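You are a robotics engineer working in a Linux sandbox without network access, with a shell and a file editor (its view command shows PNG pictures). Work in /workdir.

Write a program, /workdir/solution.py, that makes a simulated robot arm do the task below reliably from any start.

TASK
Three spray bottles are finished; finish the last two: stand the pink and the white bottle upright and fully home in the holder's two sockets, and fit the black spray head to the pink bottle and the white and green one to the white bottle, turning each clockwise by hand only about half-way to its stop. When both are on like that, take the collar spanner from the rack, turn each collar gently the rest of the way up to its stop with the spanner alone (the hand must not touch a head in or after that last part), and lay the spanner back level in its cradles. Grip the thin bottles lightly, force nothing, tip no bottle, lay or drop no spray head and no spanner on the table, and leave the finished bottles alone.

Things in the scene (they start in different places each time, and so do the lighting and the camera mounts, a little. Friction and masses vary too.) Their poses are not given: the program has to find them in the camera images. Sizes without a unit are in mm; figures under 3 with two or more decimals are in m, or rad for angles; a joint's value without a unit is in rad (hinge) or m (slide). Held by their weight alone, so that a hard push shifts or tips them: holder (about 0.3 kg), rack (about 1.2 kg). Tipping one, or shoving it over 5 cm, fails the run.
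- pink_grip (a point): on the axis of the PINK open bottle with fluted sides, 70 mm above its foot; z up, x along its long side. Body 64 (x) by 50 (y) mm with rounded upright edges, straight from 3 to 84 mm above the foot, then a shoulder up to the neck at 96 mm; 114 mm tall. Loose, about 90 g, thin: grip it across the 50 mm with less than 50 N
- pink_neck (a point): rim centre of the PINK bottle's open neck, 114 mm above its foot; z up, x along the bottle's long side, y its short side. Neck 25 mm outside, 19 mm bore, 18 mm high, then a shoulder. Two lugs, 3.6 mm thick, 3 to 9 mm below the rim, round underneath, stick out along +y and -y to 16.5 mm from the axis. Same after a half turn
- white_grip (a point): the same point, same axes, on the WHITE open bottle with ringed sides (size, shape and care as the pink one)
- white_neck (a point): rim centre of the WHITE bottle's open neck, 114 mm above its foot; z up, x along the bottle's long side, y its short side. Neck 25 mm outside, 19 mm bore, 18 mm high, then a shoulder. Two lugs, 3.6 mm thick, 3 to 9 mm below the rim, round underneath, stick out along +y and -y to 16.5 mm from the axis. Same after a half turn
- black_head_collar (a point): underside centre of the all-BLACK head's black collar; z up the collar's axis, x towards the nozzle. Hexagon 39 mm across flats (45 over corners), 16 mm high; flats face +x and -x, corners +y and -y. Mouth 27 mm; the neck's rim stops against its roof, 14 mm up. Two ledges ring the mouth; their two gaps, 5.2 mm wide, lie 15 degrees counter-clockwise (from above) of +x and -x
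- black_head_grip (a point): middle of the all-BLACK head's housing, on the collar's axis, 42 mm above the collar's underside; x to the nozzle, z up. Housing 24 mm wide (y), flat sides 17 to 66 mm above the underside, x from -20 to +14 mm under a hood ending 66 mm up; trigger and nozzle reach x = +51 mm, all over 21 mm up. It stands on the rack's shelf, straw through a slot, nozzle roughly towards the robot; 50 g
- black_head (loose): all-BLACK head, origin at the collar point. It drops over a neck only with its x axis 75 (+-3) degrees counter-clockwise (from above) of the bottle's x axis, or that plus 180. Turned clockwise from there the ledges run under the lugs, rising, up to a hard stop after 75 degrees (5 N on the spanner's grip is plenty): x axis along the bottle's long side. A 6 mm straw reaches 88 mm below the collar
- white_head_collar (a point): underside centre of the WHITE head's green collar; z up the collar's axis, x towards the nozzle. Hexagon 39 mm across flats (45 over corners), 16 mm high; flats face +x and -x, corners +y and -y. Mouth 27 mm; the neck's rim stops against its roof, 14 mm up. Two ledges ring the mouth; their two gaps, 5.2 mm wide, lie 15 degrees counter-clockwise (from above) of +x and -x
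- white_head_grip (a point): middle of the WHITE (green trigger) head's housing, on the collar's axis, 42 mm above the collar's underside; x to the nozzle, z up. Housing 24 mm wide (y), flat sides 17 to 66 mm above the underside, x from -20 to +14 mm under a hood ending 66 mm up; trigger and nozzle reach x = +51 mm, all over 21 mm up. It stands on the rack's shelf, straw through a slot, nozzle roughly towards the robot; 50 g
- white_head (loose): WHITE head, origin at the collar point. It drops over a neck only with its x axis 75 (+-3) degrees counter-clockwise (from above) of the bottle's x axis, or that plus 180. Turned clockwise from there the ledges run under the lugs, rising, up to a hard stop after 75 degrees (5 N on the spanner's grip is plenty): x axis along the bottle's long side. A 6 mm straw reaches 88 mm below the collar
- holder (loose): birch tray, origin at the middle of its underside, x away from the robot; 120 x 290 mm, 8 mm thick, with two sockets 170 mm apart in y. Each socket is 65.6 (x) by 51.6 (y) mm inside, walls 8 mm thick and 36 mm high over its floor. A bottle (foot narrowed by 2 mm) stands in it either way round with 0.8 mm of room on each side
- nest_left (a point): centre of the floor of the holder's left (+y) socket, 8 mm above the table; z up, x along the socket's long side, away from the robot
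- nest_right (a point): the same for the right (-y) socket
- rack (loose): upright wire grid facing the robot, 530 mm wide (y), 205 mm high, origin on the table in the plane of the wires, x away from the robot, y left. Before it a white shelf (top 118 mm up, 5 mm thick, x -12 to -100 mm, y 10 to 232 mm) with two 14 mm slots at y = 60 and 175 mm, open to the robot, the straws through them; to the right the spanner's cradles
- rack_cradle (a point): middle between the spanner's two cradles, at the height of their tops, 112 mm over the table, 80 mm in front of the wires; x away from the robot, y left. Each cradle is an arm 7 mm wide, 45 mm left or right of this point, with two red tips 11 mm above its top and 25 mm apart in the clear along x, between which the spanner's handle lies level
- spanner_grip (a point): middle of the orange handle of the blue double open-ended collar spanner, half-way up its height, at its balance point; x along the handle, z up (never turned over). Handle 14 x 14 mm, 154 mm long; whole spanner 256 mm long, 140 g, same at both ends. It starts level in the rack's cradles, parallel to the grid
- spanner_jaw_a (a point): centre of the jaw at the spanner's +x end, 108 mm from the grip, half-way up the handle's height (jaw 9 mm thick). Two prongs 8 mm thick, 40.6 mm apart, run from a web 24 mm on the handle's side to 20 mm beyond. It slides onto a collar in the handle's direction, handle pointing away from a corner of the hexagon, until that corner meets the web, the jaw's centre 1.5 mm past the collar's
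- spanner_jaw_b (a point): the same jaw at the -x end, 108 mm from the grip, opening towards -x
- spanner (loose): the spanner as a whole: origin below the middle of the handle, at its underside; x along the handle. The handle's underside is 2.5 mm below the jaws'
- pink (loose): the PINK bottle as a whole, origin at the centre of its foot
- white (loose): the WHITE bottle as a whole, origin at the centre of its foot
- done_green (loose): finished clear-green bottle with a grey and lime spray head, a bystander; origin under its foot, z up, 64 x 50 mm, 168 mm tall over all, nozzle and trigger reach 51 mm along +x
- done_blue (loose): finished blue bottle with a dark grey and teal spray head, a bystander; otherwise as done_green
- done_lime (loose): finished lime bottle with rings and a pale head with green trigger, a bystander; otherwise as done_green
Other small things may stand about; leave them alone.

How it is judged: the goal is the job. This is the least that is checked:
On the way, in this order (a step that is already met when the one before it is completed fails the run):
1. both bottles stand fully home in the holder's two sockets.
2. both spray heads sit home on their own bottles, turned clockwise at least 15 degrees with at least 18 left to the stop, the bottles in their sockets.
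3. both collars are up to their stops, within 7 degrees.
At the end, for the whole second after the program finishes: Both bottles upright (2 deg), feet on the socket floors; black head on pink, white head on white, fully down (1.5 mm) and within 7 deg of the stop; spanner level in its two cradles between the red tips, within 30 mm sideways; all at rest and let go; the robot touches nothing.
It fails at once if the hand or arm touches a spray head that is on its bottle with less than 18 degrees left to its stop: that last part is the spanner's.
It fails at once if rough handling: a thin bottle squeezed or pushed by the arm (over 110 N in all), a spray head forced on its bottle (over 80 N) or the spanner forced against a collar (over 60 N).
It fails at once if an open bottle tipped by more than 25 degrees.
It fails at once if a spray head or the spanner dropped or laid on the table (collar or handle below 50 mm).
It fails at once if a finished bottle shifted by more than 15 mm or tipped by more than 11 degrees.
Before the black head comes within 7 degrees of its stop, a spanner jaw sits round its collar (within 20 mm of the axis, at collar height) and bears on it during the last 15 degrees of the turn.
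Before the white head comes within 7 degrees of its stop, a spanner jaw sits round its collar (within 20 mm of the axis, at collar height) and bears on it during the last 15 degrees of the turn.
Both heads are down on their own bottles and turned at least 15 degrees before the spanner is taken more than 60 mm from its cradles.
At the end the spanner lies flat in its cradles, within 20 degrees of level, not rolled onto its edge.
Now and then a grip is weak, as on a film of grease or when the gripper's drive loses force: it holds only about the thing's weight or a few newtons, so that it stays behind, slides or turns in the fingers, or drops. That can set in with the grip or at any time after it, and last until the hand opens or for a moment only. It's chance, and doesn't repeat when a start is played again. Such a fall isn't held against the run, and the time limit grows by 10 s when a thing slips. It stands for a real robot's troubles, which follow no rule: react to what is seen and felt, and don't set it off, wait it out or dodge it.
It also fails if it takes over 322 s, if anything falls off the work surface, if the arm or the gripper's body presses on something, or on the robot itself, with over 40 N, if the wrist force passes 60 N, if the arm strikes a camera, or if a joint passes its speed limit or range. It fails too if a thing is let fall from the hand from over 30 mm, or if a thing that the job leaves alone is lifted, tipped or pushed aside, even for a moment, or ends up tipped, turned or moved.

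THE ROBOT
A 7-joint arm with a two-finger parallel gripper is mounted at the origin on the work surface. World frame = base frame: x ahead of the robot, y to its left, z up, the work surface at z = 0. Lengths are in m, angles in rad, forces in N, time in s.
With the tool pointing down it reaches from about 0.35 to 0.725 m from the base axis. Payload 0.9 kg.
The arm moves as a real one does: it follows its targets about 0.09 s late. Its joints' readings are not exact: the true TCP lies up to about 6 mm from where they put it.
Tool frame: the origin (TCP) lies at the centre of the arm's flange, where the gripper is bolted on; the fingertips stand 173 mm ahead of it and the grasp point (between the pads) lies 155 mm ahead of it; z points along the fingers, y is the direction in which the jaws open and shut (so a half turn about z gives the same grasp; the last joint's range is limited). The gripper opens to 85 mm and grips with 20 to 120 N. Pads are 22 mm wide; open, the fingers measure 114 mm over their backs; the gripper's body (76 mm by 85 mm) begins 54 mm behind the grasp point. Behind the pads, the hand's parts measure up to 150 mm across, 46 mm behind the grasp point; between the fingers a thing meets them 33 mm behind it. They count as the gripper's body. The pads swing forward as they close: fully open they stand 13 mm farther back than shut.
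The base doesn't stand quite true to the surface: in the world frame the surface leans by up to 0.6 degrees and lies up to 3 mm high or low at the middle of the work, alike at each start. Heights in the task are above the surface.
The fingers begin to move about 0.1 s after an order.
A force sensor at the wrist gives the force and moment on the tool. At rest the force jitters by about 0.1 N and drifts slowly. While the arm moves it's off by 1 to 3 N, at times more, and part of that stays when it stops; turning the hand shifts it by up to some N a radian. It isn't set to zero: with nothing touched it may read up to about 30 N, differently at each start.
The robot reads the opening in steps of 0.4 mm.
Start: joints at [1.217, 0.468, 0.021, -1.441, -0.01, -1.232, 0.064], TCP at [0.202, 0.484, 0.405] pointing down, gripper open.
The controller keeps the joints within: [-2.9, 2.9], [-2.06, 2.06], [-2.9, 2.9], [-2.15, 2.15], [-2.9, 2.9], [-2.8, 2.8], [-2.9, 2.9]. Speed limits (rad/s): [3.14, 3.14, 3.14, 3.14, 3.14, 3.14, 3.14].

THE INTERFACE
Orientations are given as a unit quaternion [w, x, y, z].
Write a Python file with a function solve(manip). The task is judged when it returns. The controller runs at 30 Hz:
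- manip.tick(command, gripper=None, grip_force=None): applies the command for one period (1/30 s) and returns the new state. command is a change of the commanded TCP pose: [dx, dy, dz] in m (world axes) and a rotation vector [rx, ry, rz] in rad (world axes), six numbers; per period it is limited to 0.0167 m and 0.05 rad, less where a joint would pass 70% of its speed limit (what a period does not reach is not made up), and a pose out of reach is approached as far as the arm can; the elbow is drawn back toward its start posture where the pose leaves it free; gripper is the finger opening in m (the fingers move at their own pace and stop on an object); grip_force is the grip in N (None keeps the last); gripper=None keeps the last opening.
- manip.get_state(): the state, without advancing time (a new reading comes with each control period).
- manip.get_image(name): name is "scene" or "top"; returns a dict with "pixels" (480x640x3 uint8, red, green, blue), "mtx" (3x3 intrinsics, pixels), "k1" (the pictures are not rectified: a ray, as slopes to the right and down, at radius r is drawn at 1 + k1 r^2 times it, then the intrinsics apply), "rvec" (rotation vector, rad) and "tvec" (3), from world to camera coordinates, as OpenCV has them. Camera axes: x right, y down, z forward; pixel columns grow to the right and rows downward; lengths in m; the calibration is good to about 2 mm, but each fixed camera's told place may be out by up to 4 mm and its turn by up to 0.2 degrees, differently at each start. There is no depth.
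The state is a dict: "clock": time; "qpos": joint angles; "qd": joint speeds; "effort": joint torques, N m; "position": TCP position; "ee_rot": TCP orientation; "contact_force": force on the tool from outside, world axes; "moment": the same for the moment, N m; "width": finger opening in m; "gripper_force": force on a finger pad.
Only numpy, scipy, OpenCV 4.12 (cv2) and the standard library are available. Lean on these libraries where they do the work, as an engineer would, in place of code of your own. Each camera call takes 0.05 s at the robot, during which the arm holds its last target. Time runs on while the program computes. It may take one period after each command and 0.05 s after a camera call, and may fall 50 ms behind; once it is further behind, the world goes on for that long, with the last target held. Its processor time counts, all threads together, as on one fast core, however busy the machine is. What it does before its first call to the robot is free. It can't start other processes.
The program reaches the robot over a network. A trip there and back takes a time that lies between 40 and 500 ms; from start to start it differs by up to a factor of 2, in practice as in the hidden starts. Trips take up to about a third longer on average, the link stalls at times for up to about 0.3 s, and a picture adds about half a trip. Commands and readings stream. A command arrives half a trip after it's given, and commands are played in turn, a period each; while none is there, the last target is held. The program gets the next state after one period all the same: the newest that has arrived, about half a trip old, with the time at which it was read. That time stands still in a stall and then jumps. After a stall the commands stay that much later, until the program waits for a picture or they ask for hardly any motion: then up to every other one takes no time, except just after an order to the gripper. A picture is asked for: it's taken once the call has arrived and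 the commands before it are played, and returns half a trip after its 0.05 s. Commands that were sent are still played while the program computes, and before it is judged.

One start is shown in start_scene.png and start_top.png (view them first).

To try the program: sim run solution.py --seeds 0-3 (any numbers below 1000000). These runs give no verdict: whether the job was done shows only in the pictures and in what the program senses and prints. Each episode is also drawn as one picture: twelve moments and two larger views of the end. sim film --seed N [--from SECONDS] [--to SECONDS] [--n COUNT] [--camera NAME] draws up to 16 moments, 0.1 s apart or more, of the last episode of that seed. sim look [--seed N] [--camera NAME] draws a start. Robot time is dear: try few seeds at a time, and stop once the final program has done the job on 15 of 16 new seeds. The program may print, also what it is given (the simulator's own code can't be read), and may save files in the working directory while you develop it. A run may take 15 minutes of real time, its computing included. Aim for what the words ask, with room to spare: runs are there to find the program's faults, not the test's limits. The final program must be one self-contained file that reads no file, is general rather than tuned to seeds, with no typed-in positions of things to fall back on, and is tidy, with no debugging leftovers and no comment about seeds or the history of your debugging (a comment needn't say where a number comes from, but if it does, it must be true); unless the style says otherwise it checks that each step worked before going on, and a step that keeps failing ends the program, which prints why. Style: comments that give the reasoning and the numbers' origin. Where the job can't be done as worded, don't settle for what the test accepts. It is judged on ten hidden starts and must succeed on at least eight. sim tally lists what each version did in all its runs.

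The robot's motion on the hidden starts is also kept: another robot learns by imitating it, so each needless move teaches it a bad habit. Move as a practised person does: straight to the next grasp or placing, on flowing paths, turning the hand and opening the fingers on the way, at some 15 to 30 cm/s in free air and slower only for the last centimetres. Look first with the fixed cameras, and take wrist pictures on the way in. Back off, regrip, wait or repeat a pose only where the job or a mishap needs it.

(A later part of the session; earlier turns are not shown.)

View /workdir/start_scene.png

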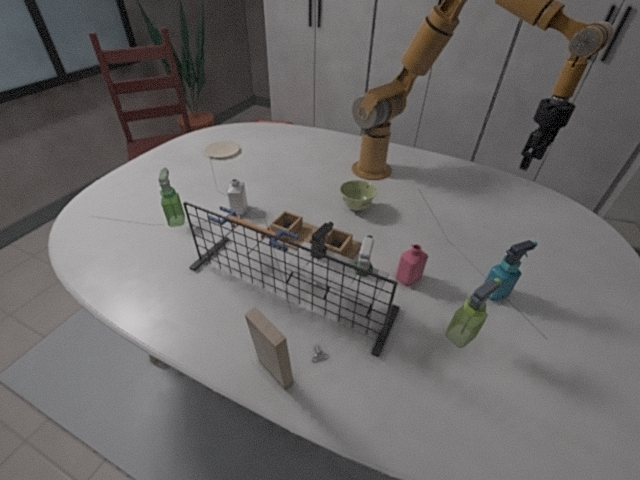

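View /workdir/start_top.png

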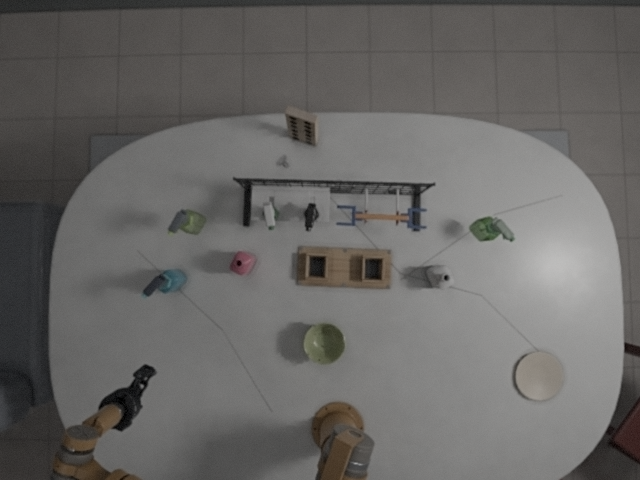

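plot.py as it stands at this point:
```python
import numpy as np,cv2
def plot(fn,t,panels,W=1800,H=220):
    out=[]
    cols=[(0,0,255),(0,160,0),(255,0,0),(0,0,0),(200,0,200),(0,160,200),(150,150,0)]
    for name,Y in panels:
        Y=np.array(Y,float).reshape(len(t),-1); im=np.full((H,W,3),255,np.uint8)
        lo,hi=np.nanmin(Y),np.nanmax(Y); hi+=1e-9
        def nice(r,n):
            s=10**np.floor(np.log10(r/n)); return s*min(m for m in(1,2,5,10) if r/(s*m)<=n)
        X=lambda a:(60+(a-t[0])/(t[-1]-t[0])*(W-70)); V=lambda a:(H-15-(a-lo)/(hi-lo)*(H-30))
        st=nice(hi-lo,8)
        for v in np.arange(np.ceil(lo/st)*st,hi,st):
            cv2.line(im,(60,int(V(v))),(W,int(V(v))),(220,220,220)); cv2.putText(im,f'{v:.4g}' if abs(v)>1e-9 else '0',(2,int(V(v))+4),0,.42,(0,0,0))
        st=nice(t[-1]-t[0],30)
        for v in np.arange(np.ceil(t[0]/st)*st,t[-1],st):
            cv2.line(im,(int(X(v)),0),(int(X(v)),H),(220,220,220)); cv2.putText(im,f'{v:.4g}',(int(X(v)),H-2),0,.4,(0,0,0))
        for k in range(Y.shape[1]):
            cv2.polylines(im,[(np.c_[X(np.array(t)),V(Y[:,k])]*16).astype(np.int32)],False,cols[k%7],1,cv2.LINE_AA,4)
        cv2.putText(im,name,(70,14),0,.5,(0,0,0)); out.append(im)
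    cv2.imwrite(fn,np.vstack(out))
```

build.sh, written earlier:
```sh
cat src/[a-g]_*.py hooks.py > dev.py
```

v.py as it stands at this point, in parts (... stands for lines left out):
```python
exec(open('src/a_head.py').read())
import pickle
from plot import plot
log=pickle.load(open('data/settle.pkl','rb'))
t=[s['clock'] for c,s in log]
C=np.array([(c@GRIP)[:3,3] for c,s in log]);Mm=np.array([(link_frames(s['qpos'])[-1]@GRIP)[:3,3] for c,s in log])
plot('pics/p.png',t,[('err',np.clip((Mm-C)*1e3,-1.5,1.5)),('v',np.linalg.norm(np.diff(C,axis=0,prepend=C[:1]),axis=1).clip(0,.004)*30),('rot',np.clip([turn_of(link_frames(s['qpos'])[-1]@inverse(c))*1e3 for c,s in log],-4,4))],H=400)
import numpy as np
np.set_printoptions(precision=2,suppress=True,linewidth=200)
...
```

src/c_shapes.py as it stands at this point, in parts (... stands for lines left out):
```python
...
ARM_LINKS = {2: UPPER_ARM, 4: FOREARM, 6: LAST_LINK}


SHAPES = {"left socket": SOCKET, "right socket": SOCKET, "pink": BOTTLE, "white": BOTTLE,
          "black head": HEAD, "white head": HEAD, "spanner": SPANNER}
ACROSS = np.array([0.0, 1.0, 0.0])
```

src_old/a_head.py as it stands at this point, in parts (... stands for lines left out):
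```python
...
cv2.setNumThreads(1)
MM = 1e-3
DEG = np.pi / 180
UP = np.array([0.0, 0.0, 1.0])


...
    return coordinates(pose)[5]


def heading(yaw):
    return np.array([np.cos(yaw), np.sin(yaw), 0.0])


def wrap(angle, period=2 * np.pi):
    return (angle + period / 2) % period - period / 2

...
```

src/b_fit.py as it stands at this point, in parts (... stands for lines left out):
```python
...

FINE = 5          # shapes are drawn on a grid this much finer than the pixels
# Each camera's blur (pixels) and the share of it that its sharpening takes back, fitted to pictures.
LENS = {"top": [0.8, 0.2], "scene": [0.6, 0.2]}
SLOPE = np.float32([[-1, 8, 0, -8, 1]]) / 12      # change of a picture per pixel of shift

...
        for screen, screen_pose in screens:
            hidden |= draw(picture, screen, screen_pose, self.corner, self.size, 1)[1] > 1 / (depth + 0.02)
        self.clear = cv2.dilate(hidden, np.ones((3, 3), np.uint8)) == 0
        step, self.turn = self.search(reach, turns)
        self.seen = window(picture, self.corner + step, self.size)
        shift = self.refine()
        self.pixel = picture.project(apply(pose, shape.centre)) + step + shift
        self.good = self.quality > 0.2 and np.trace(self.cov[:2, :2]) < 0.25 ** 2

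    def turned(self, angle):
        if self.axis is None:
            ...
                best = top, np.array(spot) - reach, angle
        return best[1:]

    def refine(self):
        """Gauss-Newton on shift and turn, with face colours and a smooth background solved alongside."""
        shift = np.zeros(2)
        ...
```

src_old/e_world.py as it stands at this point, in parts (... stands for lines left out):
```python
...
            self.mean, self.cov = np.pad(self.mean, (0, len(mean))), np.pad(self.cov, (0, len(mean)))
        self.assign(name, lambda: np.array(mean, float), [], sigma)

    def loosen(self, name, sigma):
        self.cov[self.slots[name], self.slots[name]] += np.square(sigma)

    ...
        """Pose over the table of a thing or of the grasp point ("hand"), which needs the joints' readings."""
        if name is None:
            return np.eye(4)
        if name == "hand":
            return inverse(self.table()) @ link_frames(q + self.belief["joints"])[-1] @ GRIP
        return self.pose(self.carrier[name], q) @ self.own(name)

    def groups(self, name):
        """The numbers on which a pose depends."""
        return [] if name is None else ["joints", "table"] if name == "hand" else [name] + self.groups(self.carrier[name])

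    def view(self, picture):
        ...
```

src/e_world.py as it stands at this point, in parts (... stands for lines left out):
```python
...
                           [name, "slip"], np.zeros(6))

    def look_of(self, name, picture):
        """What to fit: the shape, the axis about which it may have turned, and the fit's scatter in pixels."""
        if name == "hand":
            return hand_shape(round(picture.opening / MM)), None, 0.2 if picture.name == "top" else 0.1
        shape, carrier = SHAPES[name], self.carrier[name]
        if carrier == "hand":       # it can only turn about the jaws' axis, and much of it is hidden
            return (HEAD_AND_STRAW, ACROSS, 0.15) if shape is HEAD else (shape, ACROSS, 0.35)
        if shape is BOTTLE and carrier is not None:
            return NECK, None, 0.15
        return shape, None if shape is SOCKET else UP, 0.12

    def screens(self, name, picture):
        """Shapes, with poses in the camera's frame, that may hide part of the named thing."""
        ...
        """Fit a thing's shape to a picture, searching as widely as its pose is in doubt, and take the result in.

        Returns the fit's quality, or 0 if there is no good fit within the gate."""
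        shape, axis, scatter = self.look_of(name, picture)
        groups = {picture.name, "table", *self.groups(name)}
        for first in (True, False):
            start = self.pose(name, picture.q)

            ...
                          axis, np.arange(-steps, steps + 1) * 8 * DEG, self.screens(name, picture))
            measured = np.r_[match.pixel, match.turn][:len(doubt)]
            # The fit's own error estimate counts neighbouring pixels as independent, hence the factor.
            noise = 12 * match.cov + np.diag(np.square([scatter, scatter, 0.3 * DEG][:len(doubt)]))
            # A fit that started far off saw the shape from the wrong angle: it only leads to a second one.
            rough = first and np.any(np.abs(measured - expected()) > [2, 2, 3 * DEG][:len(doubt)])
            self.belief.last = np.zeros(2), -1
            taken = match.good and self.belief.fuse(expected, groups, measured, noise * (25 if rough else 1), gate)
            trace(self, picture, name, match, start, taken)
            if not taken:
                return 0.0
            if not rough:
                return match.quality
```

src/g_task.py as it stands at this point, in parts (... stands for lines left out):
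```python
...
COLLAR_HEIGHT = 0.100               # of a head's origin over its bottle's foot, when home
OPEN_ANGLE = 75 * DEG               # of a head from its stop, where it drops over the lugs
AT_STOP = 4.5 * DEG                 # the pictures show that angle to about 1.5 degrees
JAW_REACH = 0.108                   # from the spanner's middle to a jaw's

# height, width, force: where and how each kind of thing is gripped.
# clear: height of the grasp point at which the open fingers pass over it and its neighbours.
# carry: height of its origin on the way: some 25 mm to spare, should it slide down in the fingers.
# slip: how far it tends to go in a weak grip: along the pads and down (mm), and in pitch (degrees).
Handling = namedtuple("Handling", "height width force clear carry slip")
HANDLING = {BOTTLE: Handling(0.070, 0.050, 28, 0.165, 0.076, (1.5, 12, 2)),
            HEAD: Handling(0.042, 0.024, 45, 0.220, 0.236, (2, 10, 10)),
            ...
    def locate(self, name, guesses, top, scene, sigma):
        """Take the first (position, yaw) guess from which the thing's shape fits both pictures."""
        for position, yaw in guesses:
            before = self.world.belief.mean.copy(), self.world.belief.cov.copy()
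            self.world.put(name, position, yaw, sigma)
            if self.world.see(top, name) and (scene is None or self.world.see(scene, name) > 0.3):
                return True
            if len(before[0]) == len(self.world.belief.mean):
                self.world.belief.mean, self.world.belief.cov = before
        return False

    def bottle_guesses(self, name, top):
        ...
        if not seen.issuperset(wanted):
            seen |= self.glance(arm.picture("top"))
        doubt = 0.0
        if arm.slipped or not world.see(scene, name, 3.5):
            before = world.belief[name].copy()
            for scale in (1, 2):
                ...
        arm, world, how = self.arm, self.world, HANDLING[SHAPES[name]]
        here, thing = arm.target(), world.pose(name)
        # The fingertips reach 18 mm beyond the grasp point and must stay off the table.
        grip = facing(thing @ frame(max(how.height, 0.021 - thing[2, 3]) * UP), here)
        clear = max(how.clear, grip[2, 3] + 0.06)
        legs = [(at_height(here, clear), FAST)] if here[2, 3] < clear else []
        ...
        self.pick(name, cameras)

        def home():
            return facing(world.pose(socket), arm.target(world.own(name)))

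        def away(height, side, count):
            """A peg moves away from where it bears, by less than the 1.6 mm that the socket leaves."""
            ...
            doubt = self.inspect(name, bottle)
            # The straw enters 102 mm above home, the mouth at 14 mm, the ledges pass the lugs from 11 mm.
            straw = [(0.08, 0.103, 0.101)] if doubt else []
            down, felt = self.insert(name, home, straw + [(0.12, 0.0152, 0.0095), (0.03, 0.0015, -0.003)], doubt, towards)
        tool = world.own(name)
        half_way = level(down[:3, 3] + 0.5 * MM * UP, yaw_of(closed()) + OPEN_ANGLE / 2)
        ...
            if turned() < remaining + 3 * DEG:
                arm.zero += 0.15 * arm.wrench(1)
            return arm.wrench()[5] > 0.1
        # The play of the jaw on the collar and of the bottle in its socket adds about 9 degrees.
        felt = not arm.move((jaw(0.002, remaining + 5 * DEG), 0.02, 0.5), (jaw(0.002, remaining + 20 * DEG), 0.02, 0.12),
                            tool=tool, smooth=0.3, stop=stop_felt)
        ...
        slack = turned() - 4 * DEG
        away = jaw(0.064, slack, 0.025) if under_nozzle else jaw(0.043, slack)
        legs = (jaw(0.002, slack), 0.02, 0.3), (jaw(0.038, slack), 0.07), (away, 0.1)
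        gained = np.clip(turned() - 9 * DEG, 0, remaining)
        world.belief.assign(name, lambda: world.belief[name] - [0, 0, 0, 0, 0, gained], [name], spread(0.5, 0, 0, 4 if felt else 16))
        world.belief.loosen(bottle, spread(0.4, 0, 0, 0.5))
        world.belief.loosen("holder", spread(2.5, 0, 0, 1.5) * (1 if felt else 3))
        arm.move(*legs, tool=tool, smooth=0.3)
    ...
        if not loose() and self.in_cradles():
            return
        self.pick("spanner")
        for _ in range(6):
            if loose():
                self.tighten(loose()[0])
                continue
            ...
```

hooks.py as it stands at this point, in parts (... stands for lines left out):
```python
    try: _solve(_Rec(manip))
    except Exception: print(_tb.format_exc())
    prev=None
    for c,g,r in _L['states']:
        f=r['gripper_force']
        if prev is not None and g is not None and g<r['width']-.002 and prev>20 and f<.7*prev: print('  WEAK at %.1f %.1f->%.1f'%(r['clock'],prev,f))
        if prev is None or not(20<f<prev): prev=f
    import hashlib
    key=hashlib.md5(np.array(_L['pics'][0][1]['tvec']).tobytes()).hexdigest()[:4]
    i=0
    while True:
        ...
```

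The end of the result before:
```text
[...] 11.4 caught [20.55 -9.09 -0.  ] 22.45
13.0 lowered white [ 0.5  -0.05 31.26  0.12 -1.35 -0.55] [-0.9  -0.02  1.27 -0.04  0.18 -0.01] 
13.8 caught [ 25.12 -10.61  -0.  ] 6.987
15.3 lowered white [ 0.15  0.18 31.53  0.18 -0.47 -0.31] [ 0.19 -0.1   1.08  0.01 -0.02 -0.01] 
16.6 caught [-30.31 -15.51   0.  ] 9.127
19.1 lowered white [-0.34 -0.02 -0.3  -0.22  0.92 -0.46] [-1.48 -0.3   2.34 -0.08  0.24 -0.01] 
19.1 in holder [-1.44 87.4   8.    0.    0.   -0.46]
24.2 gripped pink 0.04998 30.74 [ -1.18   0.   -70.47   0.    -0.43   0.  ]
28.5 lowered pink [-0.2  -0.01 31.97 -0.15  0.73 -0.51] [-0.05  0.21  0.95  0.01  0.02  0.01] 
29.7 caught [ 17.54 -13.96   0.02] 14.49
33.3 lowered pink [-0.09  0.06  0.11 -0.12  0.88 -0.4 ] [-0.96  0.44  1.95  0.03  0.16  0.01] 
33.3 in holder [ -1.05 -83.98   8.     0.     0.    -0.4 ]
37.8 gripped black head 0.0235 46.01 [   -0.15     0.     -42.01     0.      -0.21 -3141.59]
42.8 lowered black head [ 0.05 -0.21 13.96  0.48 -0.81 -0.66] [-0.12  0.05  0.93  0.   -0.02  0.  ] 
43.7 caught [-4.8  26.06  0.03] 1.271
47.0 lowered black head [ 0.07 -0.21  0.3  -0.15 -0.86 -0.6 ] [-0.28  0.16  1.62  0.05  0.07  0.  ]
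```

```bash
cd /workdir && python3 - <<'E'
import pickle,numpy as np
exec(open('src/a_head.py').read())
from plot import plot
L=pickle.load(open('data/r8.pkl','rb'))
cmd=link_frames([1.217, 0.468, 0.021, -1.441, -0.01, -1.232, 0.064])[-1];T=[];C=[];A=[];Q=[];F=[];M=[]
for c,g,s in L['states']:
    cmd=cmd.copy();cmd[:3,3]+=c[:3];cmd[:3,:3]=frame(turn=c[3:])[:3,:3]@cmd[:3,:3]
    if 56.5<s['clock']<64:
        T.append(s['clock']);C.append(apply(cmd@GRIP,[0,0,-.04]));A.append(apply(link_frames(s['qpos'])[-1]@GRIP,[0,0,-.04]));Q.append(s['qd']);F.append(s['contact_force']);M.append(s['moment'])
T,C,A,Q,F,M=map(np.array,(T,C,A,Q,F,M));r=C[60]
plot('pics/p.png',T,[('x',(np.c_[C[:,0],A[:,0]]-r[0]).clip(-.003,.003)*1e3),('y',(np.c_[C[:,1],A[:,1]]-r[1]).clip(-.003,.003)*1e3),('z',np.c_[C[:,2],A[:,2]]*1e3),('qd',Q[:,[1,3,5]].clip(-.1,.1)),('F',F-F[20]),('M',M-M[20])],H=200)
E
```

View /workdir/pics/p.png

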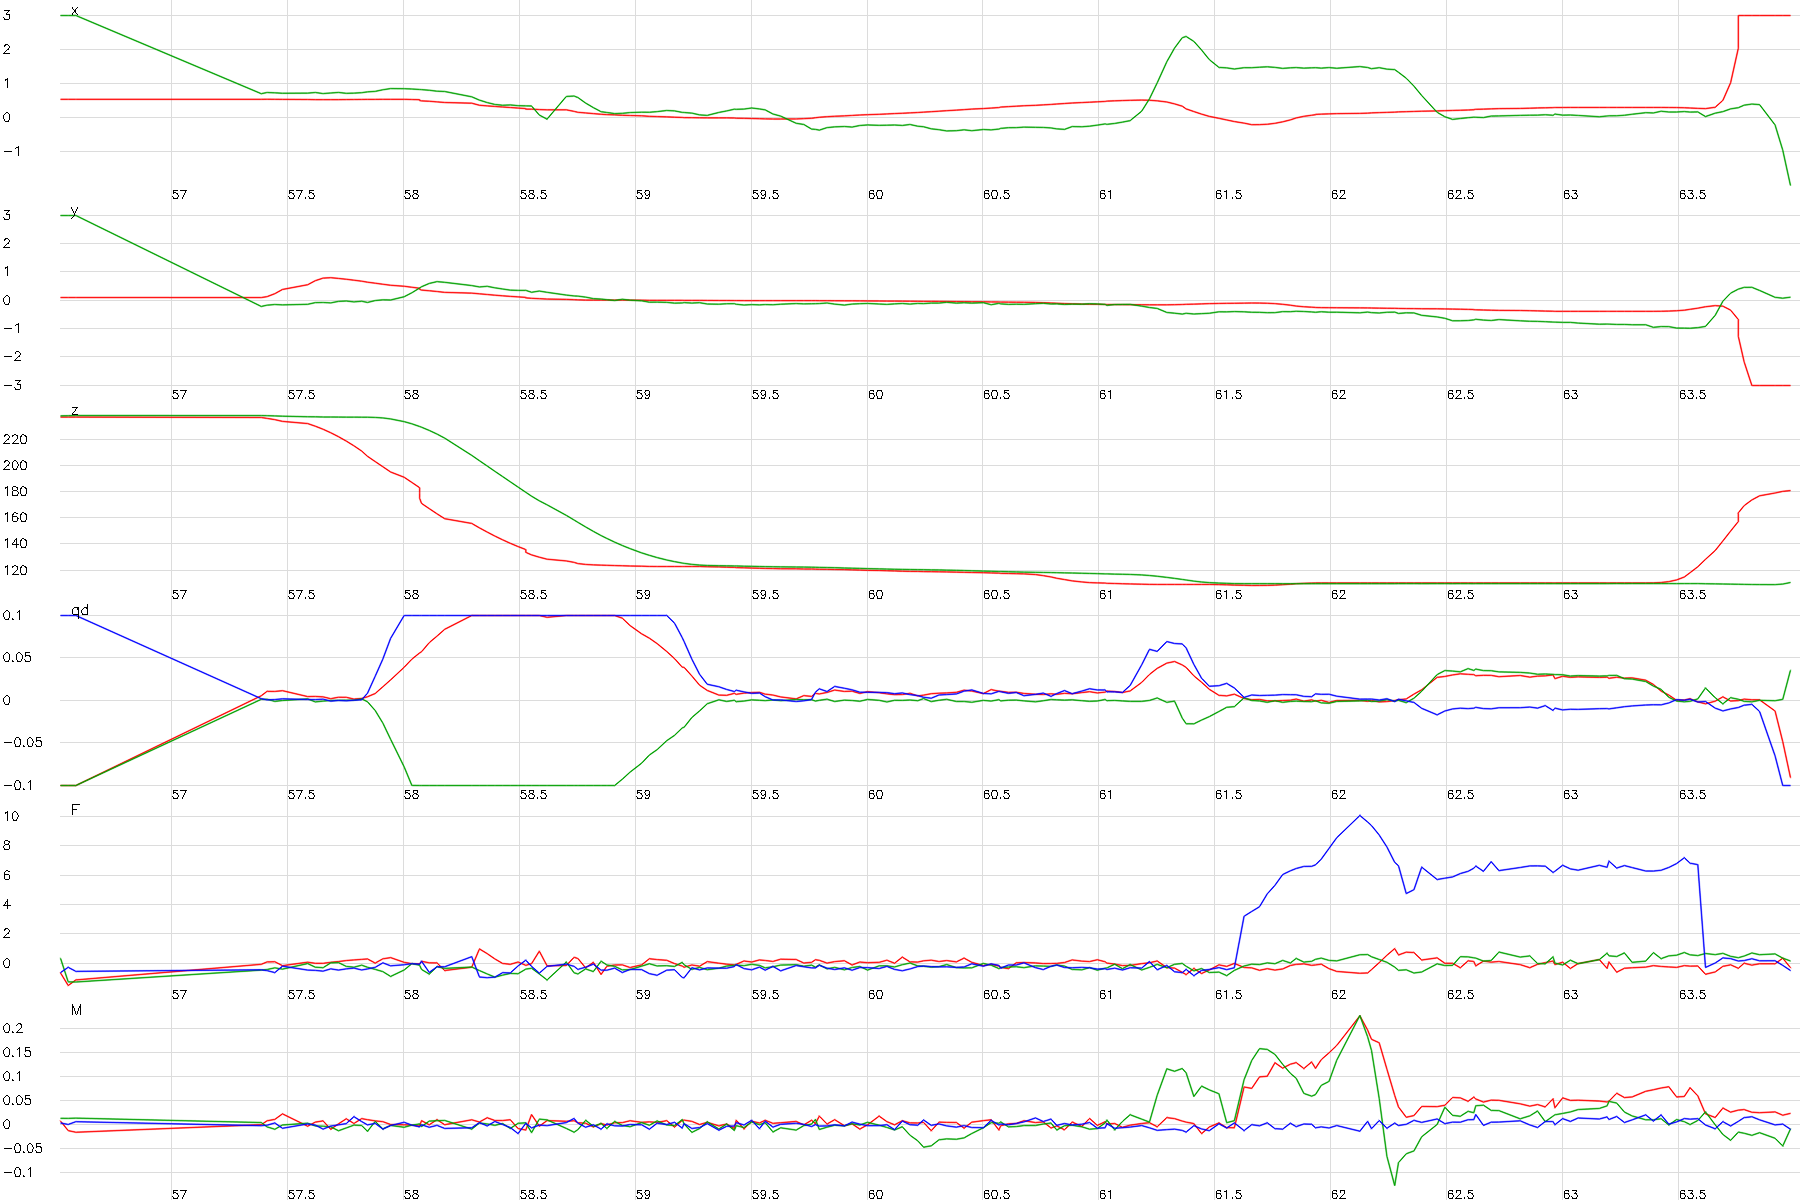

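```bash
cd /workdir && cp -r src src_v4 && cat > src/c_shapes.py <<'E'
# ---------------------------------------------------------------- shapes (mm)
# Sizes come from the task sheet; the odd ones were fitted to camera pictures. The bottles' ribs make them look
# some 1.5 mm slimmer all round than they are.

def box(x, y, z):
    return [(a, b, c) for a in x for b in y for c in z]


def slab(half_x, half_y, *heights):
    return box((-half_x, half_x), (-half_y, half_y), heights)


def ring(radius, z, count=12, centre=(0, 0), start=0.0):
    return [(centre[0] + radius * np.cos(a), centre[1] + radius * np.sin(a), z)
            for a in start + np.arange(count) * 2 * np.pi / count]


def rounded(half_x, half_y, radius, z):
    return [(sx * (half_x - radius + radius * np.cos(a)), sy * (half_y - radius + radius * np.sin(a)), z)
            for sx in (-1, 1) for sy in (-1, 1) for a in np.arange(4) * 30 * DEG]


def rod(start, end, radius):
    across = np.linalg.svd(np.subtract([end], start))[2][1:]
    return [p + np.array(c[:2]) @ across for p in (start, end) for c in ring(radius, 0, 8)], "=arm"


def bottle_solids():
    shoulder = rounded(31, 23.3, 10.7, 84.5)
    return [(rounded(28, 20.5, 8.7, 0.3) + rounded(31, 23.3, 10.7, 3) + shoulder, "body"),
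            (shoulder + ring(13, 94.2), "shoulder"), (ring(12.5, 94) + ring(12.5, 114), "neck"),
            (ring(8.6, 110) + ring(8.6, 114.9), "=bore"), (slab(1.8, 16.5, 105, 111), "neck")]


def head_solids():
    hood = (box((-24.7,), (-11.1, 11.1), (51.5, 59.6)) + box((39.6,), (-11.1, 11.1), (52.9, 63))
            + box((-16.8, 39.5), (-8.6, 8.6), (66,)))
    nozzle = [(x, y, 57.6 + z) for x in (36, 51) for y, z, _ in ring(7.2, 0, 8, start=22.5 * DEG)]
    trigger = box((18, 27.1), (-6, 6), (50,)) + box((37.5, 41.5), (-6, 6), (22.9,))
    return [(ring(22.5, 0, 6, start=30 * DEG) + ring(22.5, 16, 6, start=30 * DEG), "collar"),
            (box((-20, 14), (-12, 12), (16, 60)), "housing"), (hood, "hood"),
            (nozzle, "=nozzle"), (trigger, "=trigger")]


def socket_solids():
    solids = [(slab(32.8, 25.8, -1, 0.5), "=floor")]
    for s in (-1, 1):
        solids.append((box((s * 32.8, s * 40.8), (-33.8, 33.8), (0, 36)), f"wall{s}"))
        solids.append((box((-40.8, 40.8), (s * 25.8, s * 33.8), (0, 36)), f"wall{s}"))
    return solids


def spanner_solids():
    solids = [(slab(77, 7, 0, 14), "handle")]
    for s in (-1, 1):
        solids.append((box((s * 75.4, s * 84), (-28.3, 28.3), (2.5, 11.5)), "jaw"))
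        solids.append((box((s * 60, s * 80), (-12, 12), (2.5, 11.5)), "jaw"))
        solids += [(box((s * 84, s * 128), (t * 20.3, t * 28.3), (2.5, 11.5)), "jaw") for t in (-1, 1)]
    return solids


@lru_cache(None)
def hand_shape(opening):
    """The gripper at an opening in mm, seen from the grasp point. Each finger is a parallelogram linkage.

    The numbers are in the flange's frame, pins as (y, z)."""
    inner, outer, length = np.array([13.7, 71.6]), np.array([28.9, 66.5]), 55.8
    pad = opening / 2
    link = np.array([pad - 6.1, np.sqrt(length ** 2 - (pad - 6.1) ** 2)])
    swing = np.arctan2(link[1], link[0]) - 49.4 * DEG
    knuckle = outer + frame(turn=swing * UP)[:2, :2] @ (31.5, -4.0)
    root = inner[1] + link[1]
    solids = [(ring(37, -0.8, 16) + ring(37, 42.5, 16), "base"),
              (ring(37, 42.5, 16) + rounded(19.3, 30.9, 15, 53.8), "=body"),
              (slab(11.6, 34.2, 48) + slab(11, 37.7, 74.6), "=body"),
              (slab(14.9, 33, 60) + slab(13.3, 20.5, 96.1), "=body")]
    for s in (-1, 1):
        def bar(*pins):
            return [(x, s * y, z) for pin, half_x, radius in pins
                    for x in (-half_x, half_x) for y, z, _ in ring(radius, 0, 6, pin)], "=finger"
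        solids += [bar((outer, 4.1, 5.2), (knuckle, 5.3, 5.0)),
                   bar((knuckle + (1.8, -2.1), 12.2, 5.5), (outer + link + (3.2, -0.2), 12.0, 5.5)),
                   bar((inner, 19.5, 6.0), (inner + link, 12.1, 5.3)),
                   bar((inner + link + (0, 3.5), 6.7, 5.6), (outer + link + (0, -0.6), 6.7, 5.6)),
                   (box((-9.8, 9.8), (s * pad, s * (pad + 6.8)), (root + 10, root + 44.5)), "pad"),
                   (box((-7.1, 7.1), (s * (pad + 5), s * (pad + 13.1)), (root, root + 25.2))
                    + box((-7.1, 7.1), (s * (pad + 5),), (root + 46.2,)), "=finger")]
    return Shape(*[(apply(inverse(GRIP), np.array(points) * MM) / MM, paint) for points, paint in solids])


BOTTLE, NECK = Shape(*bottle_solids()), Shape(*bottle_solids()[1:])
HEAD, HEAD_AND_STRAW = Shape(*head_solids()), Shape(*head_solids(), (ring(2.5, -88, 6) + ring(2.5, 0, 6), "=straw"))
SOCKET, SPANNER = Shape(*socket_solids()), Shape(*spanner_solids())
SHAPES = {"left socket": SOCKET, "right socket": SOCKET, "pink": BOTTLE, "white": BOTTLE,
          "black head": HEAD, "white head": HEAD, "spanner": SPANNER}
# Upper arm, forearm and last link by their place in the chain, drawn generously: they only serve to hide things.
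ARM_LINKS = {2: Shape(rod((0, -30, -400), (0, -30, 0), 60), rod((0, -110, 0), (0, 50, 0), 62)),
             4: Shape(rod((0, 0, -340), (0, 0, -90), 42), rod((0, 0, -100), (0, 0, 0), 24),
                      rod((0, -62, 0), (0, 88, 0), 42)),
             6: Shape(rod((0, 0, -140), (0, 0, -2), 26))}


E
python3 - <<'E'
import re
def sub(f,a,b,n=1):
    s=open(f).read();assert s.count(a)>=1,(f,a);open(f,'w').write(s.replace(a,b) if n==0 else s.replace(a,b,n))
A,B,E_,F,G='src/a_head.py','src/b_fit.py','src/e_world.py','src/f_arm.py','src/g_task.py'
sub(A,'UP = np.array([0.0, 0.0, 1.0])','ACROSS, UP = np.eye(3)[1:]')
sub(A,'''def heading(yaw):
    return np.array([np.cos(yaw), np.sin(yaw), 0.0])


''','')
sub(B,'LENS = {"top": [0.8, 0.2], "scene": [0.6, 0.2]}','LENS = {"top": (0.77, 0.33), "scene": (0.69, 0.21)}')
sub(B,'''        step, self.turn = self.search(reach, turns)
        self.seen = window(picture, self.corner + step, self.size)
        shift = self.refine()
        self.pixel = picture.project(apply(pose, shape.centre)) + step + shift
        self.good = self.quality > 0.2 and np.trace(self.cov[:2, :2]) < 0.25 ** 2
''','''        step, turn = self.search(reach, turns)
        fits = [self.refine(step, turn)]
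        if np.abs(step).max() > 1 and len(turns) == 1:      # clutter can outscore a faint thing in the search
            fits.append(self.refine(np.zeros(2, int), turn))
        self.quality, shift, self.turn, self.cov, self.seen, self.synth = max(fits, key=lambda fit: fit[0])
        self.pixel = picture.project(apply(pose, shape.centre)) + shift
        self.good = self.quality > 0.2 and np.trace(self.cov[:2, :2]) < 0.25 ** 2
''')
s=open(B).read();i=s.index('    def refine(self):')
s=s[:i]+'''    def refine(self, start, turn):
        """Gauss-Newton on shift and turn, with face colours and a smooth background solved alongside."""
        image, shift = window(self.picture, self.corner + start, self.size), np.zeros(2)
        shares = self.cover(shift, turn)
        disc = cv2.getStructuringElement(cv2.MORPH_ELLIPSE, (5, 5))
        use = (cv2.dilate((shares.max(2) < 0.85).astype(np.uint8), disc) > 0) & self.clear
        unknowns = 2 if self.axis is None else 3
        if use.sum() < 40:
            return 0.0, shift, turn, np.eye(unknowns), image, image * 0
        spots = np.argwhere(use)
        knots = np.unique(np.argwhere(use & (shares[..., 0] >= 0.5)) // 6, axis=0) * 6 + 2.5
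        smooth = np.exp(-((spots[:, None] - knots) ** 2).sum(2) / 32.0)
        smooth /= smooth.sum(1, keepdims=True) + 1e-9
        seen, weight = image[use] - image[use].mean(0), np.ones(len(spots))
        by_turn = []
        if self.axis is not None:
            nudge = 1.5 * MM / np.linalg.norm(self.shape.points - self.shape.centre, axis=1).mean()
            by_turn = [(self.cover(shift, turn + nudge) - self.cover(shift, turn - nudge))[use] / (2 * nudge)]
        for _ in range(8):
            basis = np.hstack([shares[use][:, 1:], shares[use][:, :1] * smooth])
            for _ in range(2):      # pixels that the model does not explain lose their weight
                solver = np.linalg.solve((basis.T * weight) @ basis + 0.02 * np.eye(basis.shape[1]), basis.T * weight)
                colours = solver @ seen
                residual = seen - basis @ colours
                misfit = (residual ** 2).sum(1)
                weight = 1 / (1 + misfit / (6 * np.median(misfit) + 300))
            faces, ground = colours[:shares.shape[2] - 1], smooth @ colours[shares.shape[2] - 1:]
            slopes = [cv2.filter2D(shares, -1, stencil)[use] for stencil in (SLOPE, SLOPE.T)] + by_turn
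            changes = [s[:, 1:] @ faces + s[:, :1] * ground for s in slopes]
            jacobian = np.array([c - basis @ (solver @ c) for c in changes]).reshape(unknowns, -1)
            weighted = jacobian * np.repeat(weight, 3)
            cov = np.linalg.inv(weighted @ jacobian.T + 1e-3 * np.eye(unknowns))
            step = cov @ (weighted @ residual.ravel())
            step /= max(1.0, np.abs(step[:2]).max(), np.abs(step[2:]).sum() / (6 * DEG))
            shift += step[:2]
            turn += step[2:].sum()
            if np.abs(step[:2]).max() < 0.04 and np.abs(step[2:]).sum() < 0.3 * DEG:
                break
            shares = self.cover(shift, turn)
        contrast = (image - cv2.GaussianBlur(image, (0, 0), 3.0))[use]
        quality = 1 - np.sqrt(misfit).mean() / np.linalg.norm(contrast, axis=1).mean()
        synth = np.zeros_like(image); synth[use] = image[use] - residual
        return quality, start + shift, turn, cov * (weight @ misfit) / weight.sum(), image, synth


'''
open(B,'w').write(s)
sub(E_,'''    def loosen(self, name, sigma):''','''    def snapshot(self):
        return self.mean.copy(), self.cov.copy(), dict(self.slots)

    def restore(self, snapshot):
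        self.mean, self.cov, self.slots = snapshot

    def loosen(self, name, sigma):''')
sub(E_,'''        """What to fit: the shape, the axis about which it may have turned, and the fit's scatter in pixels."""
        if name == "hand":
            return hand_shape(round(picture.opening / MM)), None, 0.2 if picture.name == "top" else 0.1
        shape, carrier = SHAPES[name], self.carrier[name]
        if carrier == "hand":       # it can only turn about the jaws' axis, and much of it is hidden
            return (HEAD_AND_STRAW, ACROSS, 0.15) if shape is HEAD else (shape, ACROSS, 0.35)
        if shape is BOTTLE and carrier is not None:
            return NECK, None, 0.15
        return shape, None if shape is SOCKET else UP, 0.12
''','''        """What to fit: the shape, the axis about which it may have turned, and the fit's scatter (pixels, degrees)."""
        from_top = picture.name == "top"
        if name == "hand":
            return hand_shape(round(picture.opening / MM)), None, (0.2 if from_top else 0.15, 0)
        shape, carrier = SHAPES[name], self.carrier[name]
        if carrier == "hand":       # it can only turn about the jaws' axis, and much of it is hidden
            return (HEAD_AND_STRAW, ACROSS, (0.2, 0.4)) if shape is HEAD else (shape, ACROSS, (0.35, 0.3))
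        if shape is BOTTLE and carrier is not None:
            return NECK, None, (0.15, 0)
        return shape, None if shape is SOCKET else UP, (0.12, 0.3 if shape is SPANNER else 1.0 if from_top else 3.0)
''')
sub(E_,'''        shape, axis, scatter = self.look_of(name, picture)
        groups = {picture.name, "table", *self.groups(name)}
''','''        shape, axis, (scatter, turn_scatter) = self.look_of(name, picture)
        groups, before = {picture.name, "table", *self.groups(name)}, self.belief.snapshot()
''')
sub(E_,'[scatter, scatter, 0.3 * DEG]','[scatter, scatter, turn_scatter * DEG]')
sub(E_,'''            if not taken:
                return 0.0''','''            if not taken:
                self.belief.restore(before)
                return 0.0''')
sub(E_,'''        return [] if name is None else ["joints", "table"] if name == "hand" else [name] + self.groups(self.carrier[name])''','''        if name == "hand":
            return ["joints", "table"]
        return [name] + self.groups(self.carrier[name]) if name in self.carrier else []''')
sub(G,'''            before = self.world.belief.mean.copy(), self.world.belief.cov.copy()
''','''            before = self.world.belief.snapshot()
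''')
sub(G,'''            if len(before[0]) == len(self.world.belief.mean):
                self.world.belief.mean, self.world.belief.cov = before
''','''            self.world.belief.restore(before)
''')
sub(G,'''# clear: height''','''# yaw: of the two ways round, the hand takes the one nearer to this; the last joint then stays within its range.
# clear: height''')
sub(G,'"height width force clear carry slip"','"height width force yaw clear carry slip"')
sub(G,'28, 0.165','28, 0.0, 0.165');sub(G,'45, 0.220','45, 0.0, 0.220');sub(G,'80, 0.220','80, 90 * DEG, 0.220')
sub(G,'0.021 - thing[2, 3]) * UP), here)','0.021 - thing[2, 3]) * UP), frame(turn=how.yaw * UP))')
sub(G,'not world.see(scene, name, 3.5)','not world.see(scene, name, 4)')
sub(G,'(0.03, 0.0015, -0.003)','(0.012, 0.0015, -0.003)')
sub(G,'''        gained = np.clip(turned() - 9 * DEG, 0, remaining)
        world.belief.assign(name, lambda: world.belief[name] - [0, 0, 0, 0, 0, gained], [name], spread(0.5, 0, 0, 4 if felt else 16))
''','''        at_stop = felt and turned() > remaining + 3 * DEG
        gained = remaining if at_stop else np.clip(turned() - 8 * DEG, 0, remaining)
        world.belief.assign(name, lambda: world.belief[name] - [0, 0, 0, 0, 0, gained], [name], spread(0.5, 0, 0, 2 if at_stop else 16))
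''')
sub(G,'adds about 9 degrees','adds about 8 degrees')
sub(G,'for _ in range(6):\n            if loose','for _ in range(9):\n            if loose')
sub(G,'''            return facing(world.pose(socket), arm.target(world.own(name)))
''','''            return facing(frame(AIM) @ world.pose(socket), arm.target(world.own(name)))
''')
sub(G,'JAW_REACH =','AIM = (-0.5 * MM, 0.7 * MM, 0)\nJAW_REACH =')
sub('hooks.py',"""    prev=None
    for c,g,r in _L['states']:
        f=r['gripper_force']
        if prev is not None and g is not None and g<r['width']-.002 and prev>20 and f<.7*prev: print('  WEAK at %.1f %.1f->%.1f'%(r['clock'],prev,f))
        if prev is None or not(20<f<prev): prev=f
""","""    on=False;ref=0
    for c,g,r in _L['states']:
        f=r['gripper_force']
        if g is None or g>r['width']-.002: ref=0;on=False;continue
        w=ref>20 and f<.7*ref;ref=max(ref,f)
        if w!=on: print('  WEAK' if w else '  firm','at %.2f %.1f of %.1f'%(r['clock'],f,ref))
        on=w
""")
E
cat >> hooks.py <<'E'

PROBE=True
_settle=Job.settle_in
def _probe(self,name,carrier,height,q=None):
    if not(PROBE and q is not None and name in HEAD_OF): return _settle(self,name,carrier,height,q)
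    arm,w=self.arm,self.world;tool=w.own(name);S=w.pose(carrier);base=arm.target(tool)
    up=raised(base,.007);arm.move((up,.03),tool=tool,smooth=.2);arm.wait(.7);out=[];rec=[]
    here=apply(inverse(S),up[:3,3])
    for ax,sg in ((0,1),(1,1)):
        e=np.eye(3)[ax]*sg;d=S[:3,:3]@e
        arm.tare();t0=arm.state['clock'];tr=[]
        def stop():
            m=arm.wrench(2)[3:];f=np.cross(m,-UP)@d/.22
            tr.append((apply(inverse(S),arm.actual(tool)[:3,3])[ax],f));return f<-.3
        arm.move((frame(d*.003)@up,.0012),tool=tool,smooth=.1,stop=stop)
        x=tr[-1][0];out.append(x-sg*.0008);rec.append(tr)
        back=apply(inverse(S),up[:3,3]);back[ax]=x-sg*.0004;up=up.copy();up[:3,3]=apply(S,back)
        arm.move((up,.004),tool=tool,smooth=.1);arm.wait(.7)
    _L.setdefault('probes',[]).append(dict(name=name,socket=carrier,centre=out,rec=rec,t=arm.state['clock'],S=S,tool=tool,hand=arm.actual(),q=arm.state['qpos'],at=apply(inverse(S),arm.actual(tool)[:3,3])))
    note('PROBE',carrier,'true centre',np.array(out)*1e3,'was at',here*1e3)
    arm.move((raised(up,-.0055),.02),tool=tool,smooth=.2);arm.wait(.4)
    w.belief.loosen('holder',spread(.5,0,0,.2))
    _settle(self,name,carrier,height,arm.state['qpos'])
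Job.settle_in=_probe
E
sh build.sh && python3 -c "exec(open('dev.py').read())" && sim run dev.py --seeds 5-8
```

```text
seed 5: ran (135.87 s, 2.92 s of it while the program computed)
  peaks (forces smoothed over 0.04 s; joint_speed as a share of its limit): {'wrist_N': 14.63, 'joint_speed': 0.51}
  printed:
    5.6 gripped white 0.04961 30.99 [  0.09   0.   -69.01   0.    -1.33   0.  ]
    9.8 lowered white [-0.07 -0.06 31.97 -0.54  1.53 -0.35] [-0.3   0.01  2.34  0.03  0.07 -0.  ]  False
    10.5 caught [-26.52   0.36  -0.04] 11.61
    12.5 lowered white [-0.14 -0.08 31.93 -0.06  0.42 -0.4 ] [-0.1  -0.01  1.87 -0.    0.12  0.  ]  False
    13.4 caught [-33.64  -9.04  -0.01] 8.019
    14.4 lowered white [ 0.28  0.11 35.92  0.28 -0.27 -0.49] [-0.61  0.12  2.2   0.05  0.1   0.01]  False
    15.2 caught [25.55  1.3  -0.01] 10.41
    17.0 lowered white [-0.29 -0.11 31.98 -0.12  0.77 -0.49] [-0.29  0.12  1.91  0.03  0.06  0.  ]  False
    17.9 caught [8.99 8.37 0.01] 12.56
    19.8 lowered white [-0.28 -0.22 31.88 -0.1   0.61 -0.67] [ 0.02 -0.23  1.43 -0.04  0.02 -0.01]  False
    20.6 caught [25.83 14.88  0.01] 9.146
    22.4 lowered white [-0.33  0.02 31.89 -0.05  0.57  0.07] [-0.31  0.26  1.58 -0.03  0.06 -0.01]  False
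    23.2 caught [ 18.13 -25.14   0.02] 4.647
    25.1 lowered white [-0.4   0.17 32.05 -0.22  0.49 -0.25] [-0.23 -0.33  2.69  0.02  0.08 -0.01]  False
    26.0 caught [-2.55 21.11 -0.  ] 13.85
    26.0 MISHAP white: it will not go in
    30.8 laid [-0.27 -0.07  0.07 -0.16  0.77 -0.44] [-0.22 -0.11  1.58  0.02  0.05  0.  ]
    36.4 FOUND white [499.31 288.85   0.58   0.01   0.01 448.59]
    41.2 REGRIP 0.04998 14.42
    43.1 gripped white 0.04961 30.91 [ -0.27   0.   -69.96   0.    -0.24   0.  ]
    47.3 lowered white [ 0.03 -0.04 32.19 -0.12  0.51 -0.48] [-0.46  0.04  1.92  0.01  0.11  0.  ]  False
    48.2 caught [-28.76  -3.17  -0.01] 11.87
    51.8 lowered white [ 0.09  0.02  0.27 -0.15  0.35 -0.5 ] [-0.2   0.29  1.85 -0.01  0.07 -0.01]  False
    58.7 PROBE left socket true centre [2.36 0.73] was at [0.58 0.96 5.97]
    59.5 in left socket [ 3.08  1.31  0.    0.    0.   -0.04]
    63.8 gripped pink 0.04961 31.67 [  0.05   0.   -69.33   0.    -1.34   0.  ]
    68.0 lowered pink [-0.04 -0.04 32.2  -0.2   0.21 -0.4 ] [0.08 0.04 2.38 0.04 0.04 0.  ]  False
    68.9 caught [-29.42   2.95  -0.02] 14.48
    70.9 lowered pink [ 1.01 -0.05 32.18 -0.15 -1.3  -0.48] [-0.34  0.16  1.38  0.05  0.03  0.  ]  False
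    71.8 caught [32.03 -1.83 -0.02] 10.07
    75.3 lowered pink [ 0.07 -0.01  0.34 -0.12  0.43 -0.43] [-0.33  0.4   2.31  0.07  0.05 -0.  ]  False
    82.1 PROBE right socket true centre [1.31 0.55] was at [-0.45  0.64  5.85]
    83.0 in right socket [ 1.96  0.76  0.    0.    0.   -1.01]
    86.0 gripped black head 0.0235 44.53 [    0.02     0.     -42.03     0.      -0.07 -3141.59]
    93.1 lowered black head [-0.13  0.6   0.75  1.08 -0.47 -0.41] [-0.3   0.33  2.27  0.07  0.05 -0.  ]  False
    94.8 turned [ 1.8   0.27  6.24  0.05 -0.25 -0.03]
    94.8 in pink [    0.32    -0.31   100.       0.       0.   -2454.43]
    97.6 gripped white head 0.0235 44.98 [   -0.02     0.     -41.07     0.       1.39 -3141.59]
    105.0 lowered white head [-0.17  0.34  0.24  0.94 -0.2  -0.43] [-0.19  0.26  2.32  0.05  0.02  0.01]  False
    106.7 turned [ 0.64  0.43  8.25  0.02 -0.07 -0.02]
    106.7 in white [   -0.28    -0.66   100.       0.       0.   -2453.94]
    109.8 gripped spanner 0.01268 80.45 [ 0.15  0.   -7.18  0.   -0.94  0.  ]
    112.8 standoff [75.03  0.18 11.96 -0.06 -0.22  0.8 ] [37.5, 36.8]
    117.2 stop True 8.418 [-0.07  0.19 -0.9   0.01  0.15  0.1 ] 
    122.2 standoff [47.23  4.88 12.19  0.03  0.24 34.08] [0.5, 36.8]
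    126.3 stop True 7.833 [ 0.19 -0.27  0.52 -0.14 -0.12  0.12] 
    132.6 laid [-0.    0.14  0.16  0.33  0.51 -0.51] [-0.08  0.41  1.63  0.03  0.06 -0.  ]
    134.4 end 0.4181 [0.6, -0.5] [ 5.17 -4.15  1.    0.1  -1.03  1.74  0.  ] [ 2.28 -9.47 -2.52]
    done
    log 13 e379
seed 6: ran (91.92 s, 2.23 s of it while the program computed)
  peaks (forces smoothed over 0.04 s; joint_speed as a share of its limit): {'wrist_N': 17.77, 'joint_speed': 0.52}
  printed:
    6.3 gripped pink 0.04961 30.52 [ -0.2    0.   -68.25   0.    -2.04   0.  ]
    13.5 lowered pink [ 0.06 -0.01  0.17 -0.05  0.56 -0.54] [-0.64  0.16  2.69 -0.01  0.2  -0.01]  False
    18.8 PROBE left socket true centre [-1.54  0.39] was at [-0.42  0.69  5.69]
    19.7 in left socket [-0.88  0.8   0.    0.    0.   -0.73]
    24.2 gripped white 0.04961 31.1 [ -0.5    0.   -70.33   0.    -0.18   0.  ]
    31.3 lowered white [ 0.2   0.13  0.08  0.12  0.13 -0.35] [-0.15  0.29  2.4  -0.    0.06 -0.  ]  False
    36.4 PROBE right socket true centre [-1.87  1.22] was at [-0.46  0.76  5.59]
    37.4 in right socket [-1.13  1.44  0.    0.    0.   -0.36]
    40.7 gripped white head 0.0235 45.65 [   -0.32     0.     -42.15     0.      -0.35 -3141.59]
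    48.2 lowered white head [ 0.02  0.48  0.53  2.1  -0.57 -0.4 ] [ 0.03  0.01  2.99  0.01  0.01 -0.  ]  False
    49.9 turned [ 1.77  0.06  6.84  0.04 -0.08 -0.14]
    49.9 in white [   -0.      -0.26   100.       0.       0.   -2360.01]
    53.0 gripped black head 0.0235 45.29 [   -0.02     0.     -41.3      0.       1.36 -3141.59]
    60.2 lowered black head [-0.29  0.56  0.56  0.91 -0.25 -0.48] [-0.12  0.09  2.04  0.03  0.01  0.  ]  False
    61.9 turned [ 1.28 -0.61  6.63  0.05 -0.1  -0.18]
    61.9 in pink [    0.06    -0.43   100.       0.       0.   -2428.87]
    65.0 gripped spanner 0.01268 78.97 [ 0.19  0.   -7.09  0.   -1.04  0.  ]
    68.2 standoff [75.16  0.13 12.08  0.02  0.13 -1.6 ] [37.3, 37.8]
    72.8 stop True 8.03 [ 0.5   0.73  0.42  0.19 -0.07  0.1 ] 
    78.1 standoff [47.61  3.12 12.28  0.01  1.84 28.18] [37.4, 0.4]
    82.1 stop True 6.795 [-0.07  1.26  0.03  0.13 -0.03  0.11] 
    88.5 laid [-0.06  0.18  0.16  0.38  0.53 -0.44] [-0.34  0.28  1.63 -0.    0.05 -0.  ]
    90.4 end 0.4355 [0.4, 2.5] [ 5.29 -4.47  1.13  0.27 -1.    1.78  0.01] [ 2.26 -9.07 -2.23]
    done
    log 11 70a6
seed 7: ran (83.24 s, 2.17 s of it while the program computed)
  peaks (forces smoothed over 0.04 s; joint_speed as a share of its limit): {'wrist_N': 14.15, 'joint_speed': 0.52}
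  printed:
    5.4 gripped pink 0.04961 30.24 [  0.27   0.   -68.05   0.    -1.41   0.  ]
    11.1 lowered pink [ 0.08  0.06 -0.1   0.04  0.51 -0.57] [-0.2   0.2   1.79 -0.02  0.1  -0.  ]  False
    15.2 PROBE left socket true centre [-2.01  0.43] was at [-0.44  0.72  5.68]
    16.1 in left socket [-1.49  0.84  0.    0.    0.   -0.55]
    20.3 gripped white 0.04961 30.19 [  0.25   0.   -70.04   0.    -1.1    0.  ]
    26.5 lowered white [ 0.08 -0.    0.1  -0.09  0.48 -0.47] [-0.44  0.26  1.7   0.02  0.06 -0.  ]  False
    31.6 PROBE right socket true centre [-1.88  0.71] was at [-0.47  0.69  5.83]
    32.5 in right socket [-1.17  1.09  0.    0.    0.   -0.24]
    35.5 gripped black head 0.0235 45.43 [   -0.19     0.     -42.17     0.      -0.36 -3141.59]
    42.2 lowered black head [-0.14  0.24  0.49  0.96 -0.11 -0.48] [-0.03  0.1   1.95  0.04  0.02  0.01]  False
    43.9 turned [ 1.16 -0.23  5.85  0.08 -0.22 -0.05]
    43.9 in pink [    0.22    -0.33   100.       0.       0.   -2427.92]
    46.4 gripped white head 0.0235 45.14 [    0.13     0.     -40.52     0.       2.35 -3141.59]
    53.3 lowered white head [ 0.02 -0.01  0.24  0.   -0.75 -0.47] [-0.21  0.25  1.57  0.04  0.05  0.  ]  False
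    55.0 turned [-0.07 -0.9   7.03  0.04  0.03 -0.05]
    55.0 in white [   -0.24    -0.61   100.       0.       0.   -2480.42]
    57.8 gripped spanner 0.01268 80.45 [ 0.07  0.   -6.97  0.   -0.89  0.  ]
    61.0 standoff [75.29  0.63 11.98 -0.06 -0.65  5.05] [35.5, 37.3]
    65.2 stop True 8.037 [ 0.39  0.45 -0.88  0.05  0.08  0.11] 
    70.3 standoff [47.88  1.76 12.31 -0.05  2.51 15.73] [35.7, -0.7]
    74.1 stop True 6.619 [ 0.63  0.38  0.53  0.05 -0.09  0.11] 
    80.2 laid [ 0.02  0.21  0.11  0.58  0.41 -0.48] [-0.21  0.33  1.77  0.    0.07 -0.  ]
    81.7 end 0.4557 [-0.6, 0.5] [ 5.34 -4.14  1.11 -0.09 -0.93  1.67  0.01] [ 2.29 -9.37 -2.43]
    done
    log 10 2a89
seed 8: ran (105.98 s, 2.29 s of it while the program computed)
  peaks (forces smoothed over 0.04 s; joint_speed as a share of its limit): {'wrist_N': 19.19, 'joint_speed': 0.52}
  printed:
    6.4 gripped pink 0.04961 29.27 [  0.19   0.   -67.93   0.    -2.47   0.  ]
    12.9 lowered pink [ 0.16 -0.23  0.25 -0.34  0.47 -0.23] [-0.44 -0.17  2.97 -0.07  0.1  -0.01]  False
    17.0 PROBE left socket true centre [-1.77  0.48] was at [-0.42  0.84  5.8 ]
    17.9 in left socket [-1.32  0.78  0.    0.    0.   -0.68]
    22.7 gripped white 0.04961 31.49 [ -0.     0.   -69.73   0.    -0.37   0.  ]
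    28.1 lowered white [-0.29 -0.14 31.51 -0.26  0.87 -0.43] [-0.61 -0.19  2.22  0.01  0.05  0.03]  False
    28.9 caught [49.94 27.73  0.07] 2.837
    30.9 lowered white [-0.6  -0.57 31.97 -0.08  0.69 -1.49] [-0.55  0.53  2.15  0.04  0.06 -0.01]  False
    31.9 caught [ 10.19 -25.06  -0.01] 14.57
    34.0 lowered white [-0.29  0.07 31.63 -0.09  0.58 -1.  ] [-0.02  0.23  1.75  0.02  0.07  0.01]  False
    34.8 caught [-34.3   -9.62  -0.03] 3.033
    35.8 lowered white [ 0.05 -0.15 35.66 -0.14 -0.11 -0.61] [-0.41 -0.15  2.32  0.02  0.06  0.01]  False
    36.5 caught [20.31 13.52  0.01] 8.594
    38.5 lowered white [-0.32 -0.6  31.88 -0.41  0.72 -0.26] [-0.37  0.27  2.31 -0.    0.07  0.01]  False
    39.6 caught [ 20.88 -10.28   0.01] 13.48
    43.7 lowered white [0.   0.48 0.03 0.18 0.86 0.71] [-0.88 -0.25  1.61 -0.02  0.14  0.01]  False
    50.7 PROBE right socket true centre [-1.11 -0.2 ] was at [-2.74  0.83  5.58]
    51.5 in right socket [ 0.95 -0.01  0.    0.    0.   -0.19]
    54.6 gripped white head 0.0235 44.61 [   -0.1      0.     -42.13     0.      -0.09 -3141.59]
    62.3 lowered white head [-0.07  0.31  0.35  1.21 -0.52 -0.37] [0.15 0.34 2.32 0.06 0.01 0.  ]  False
    63.9 turned [-0.18  0.91  8.5   0.17 -0.09 -0.  ]
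    63.9 in white [   -0.19    -0.42   100.       0.       0.   -2422.91]
    66.8 gripped black head 0.0235 44.3 [    0.05     0.     -40.17     0.       2.32 -3141.59]
    74.2 lowered black head [-0.24  0.44  0.51  0.95 -0.21 -0.45] [ 0.25  0.26  1.5   0.04 -0.02 -0.01]  False
    75.9 turned [ 0.24  1.42  6.11  0.13 -0.15 -0.01]
    75.9 in pink [    0.27    -0.41   100.       0.       0.   -2445.86]
    79.1 gripped spanner 0.01231 79 [ 0.19  0.   -7.15  0.   -1.03  0.  ]
    82.1 standoff [75.09 -0.02 11.95 -0.01 -0.52 -1.41] [37.3, 37.3]
    86.5 stop True 7.87 [-0.25  0.28 -0.44  0.1   0.06  0.11] 
    91.9 standoff [46.68  2.1  12.35 -0.    2.44 13.95] [37.4, 0.0]
    96.1 stop True 7.828 [ 0.47 -0.1  -0.18 -0.02 -0.08  0.1 ] 
    102.7 laid [-0.04  0.14  0.13  0.28  0.52 -0.46] [-0.17  0.08  1.99  0.02  0.06 -0.01]
    104.4 end 0.4702 [-0.2, 0.2] [ 5.02 -4.25  0.99  0.17 -1.    1.82  0.  ] [ 2.34 -9.39 -2.49]
    done
    log 12 aede
seed 5 drawn, picture: /workdir/pics/film_35_5.png
seed 6 drawn, picture: /workdir/pics/film_35_6.png
seed 7 drawn, picture: /workdir/pics/film_35_7.png
seed 8 drawn, picture: /workdir/pics/film_35_8.png
4 run
```

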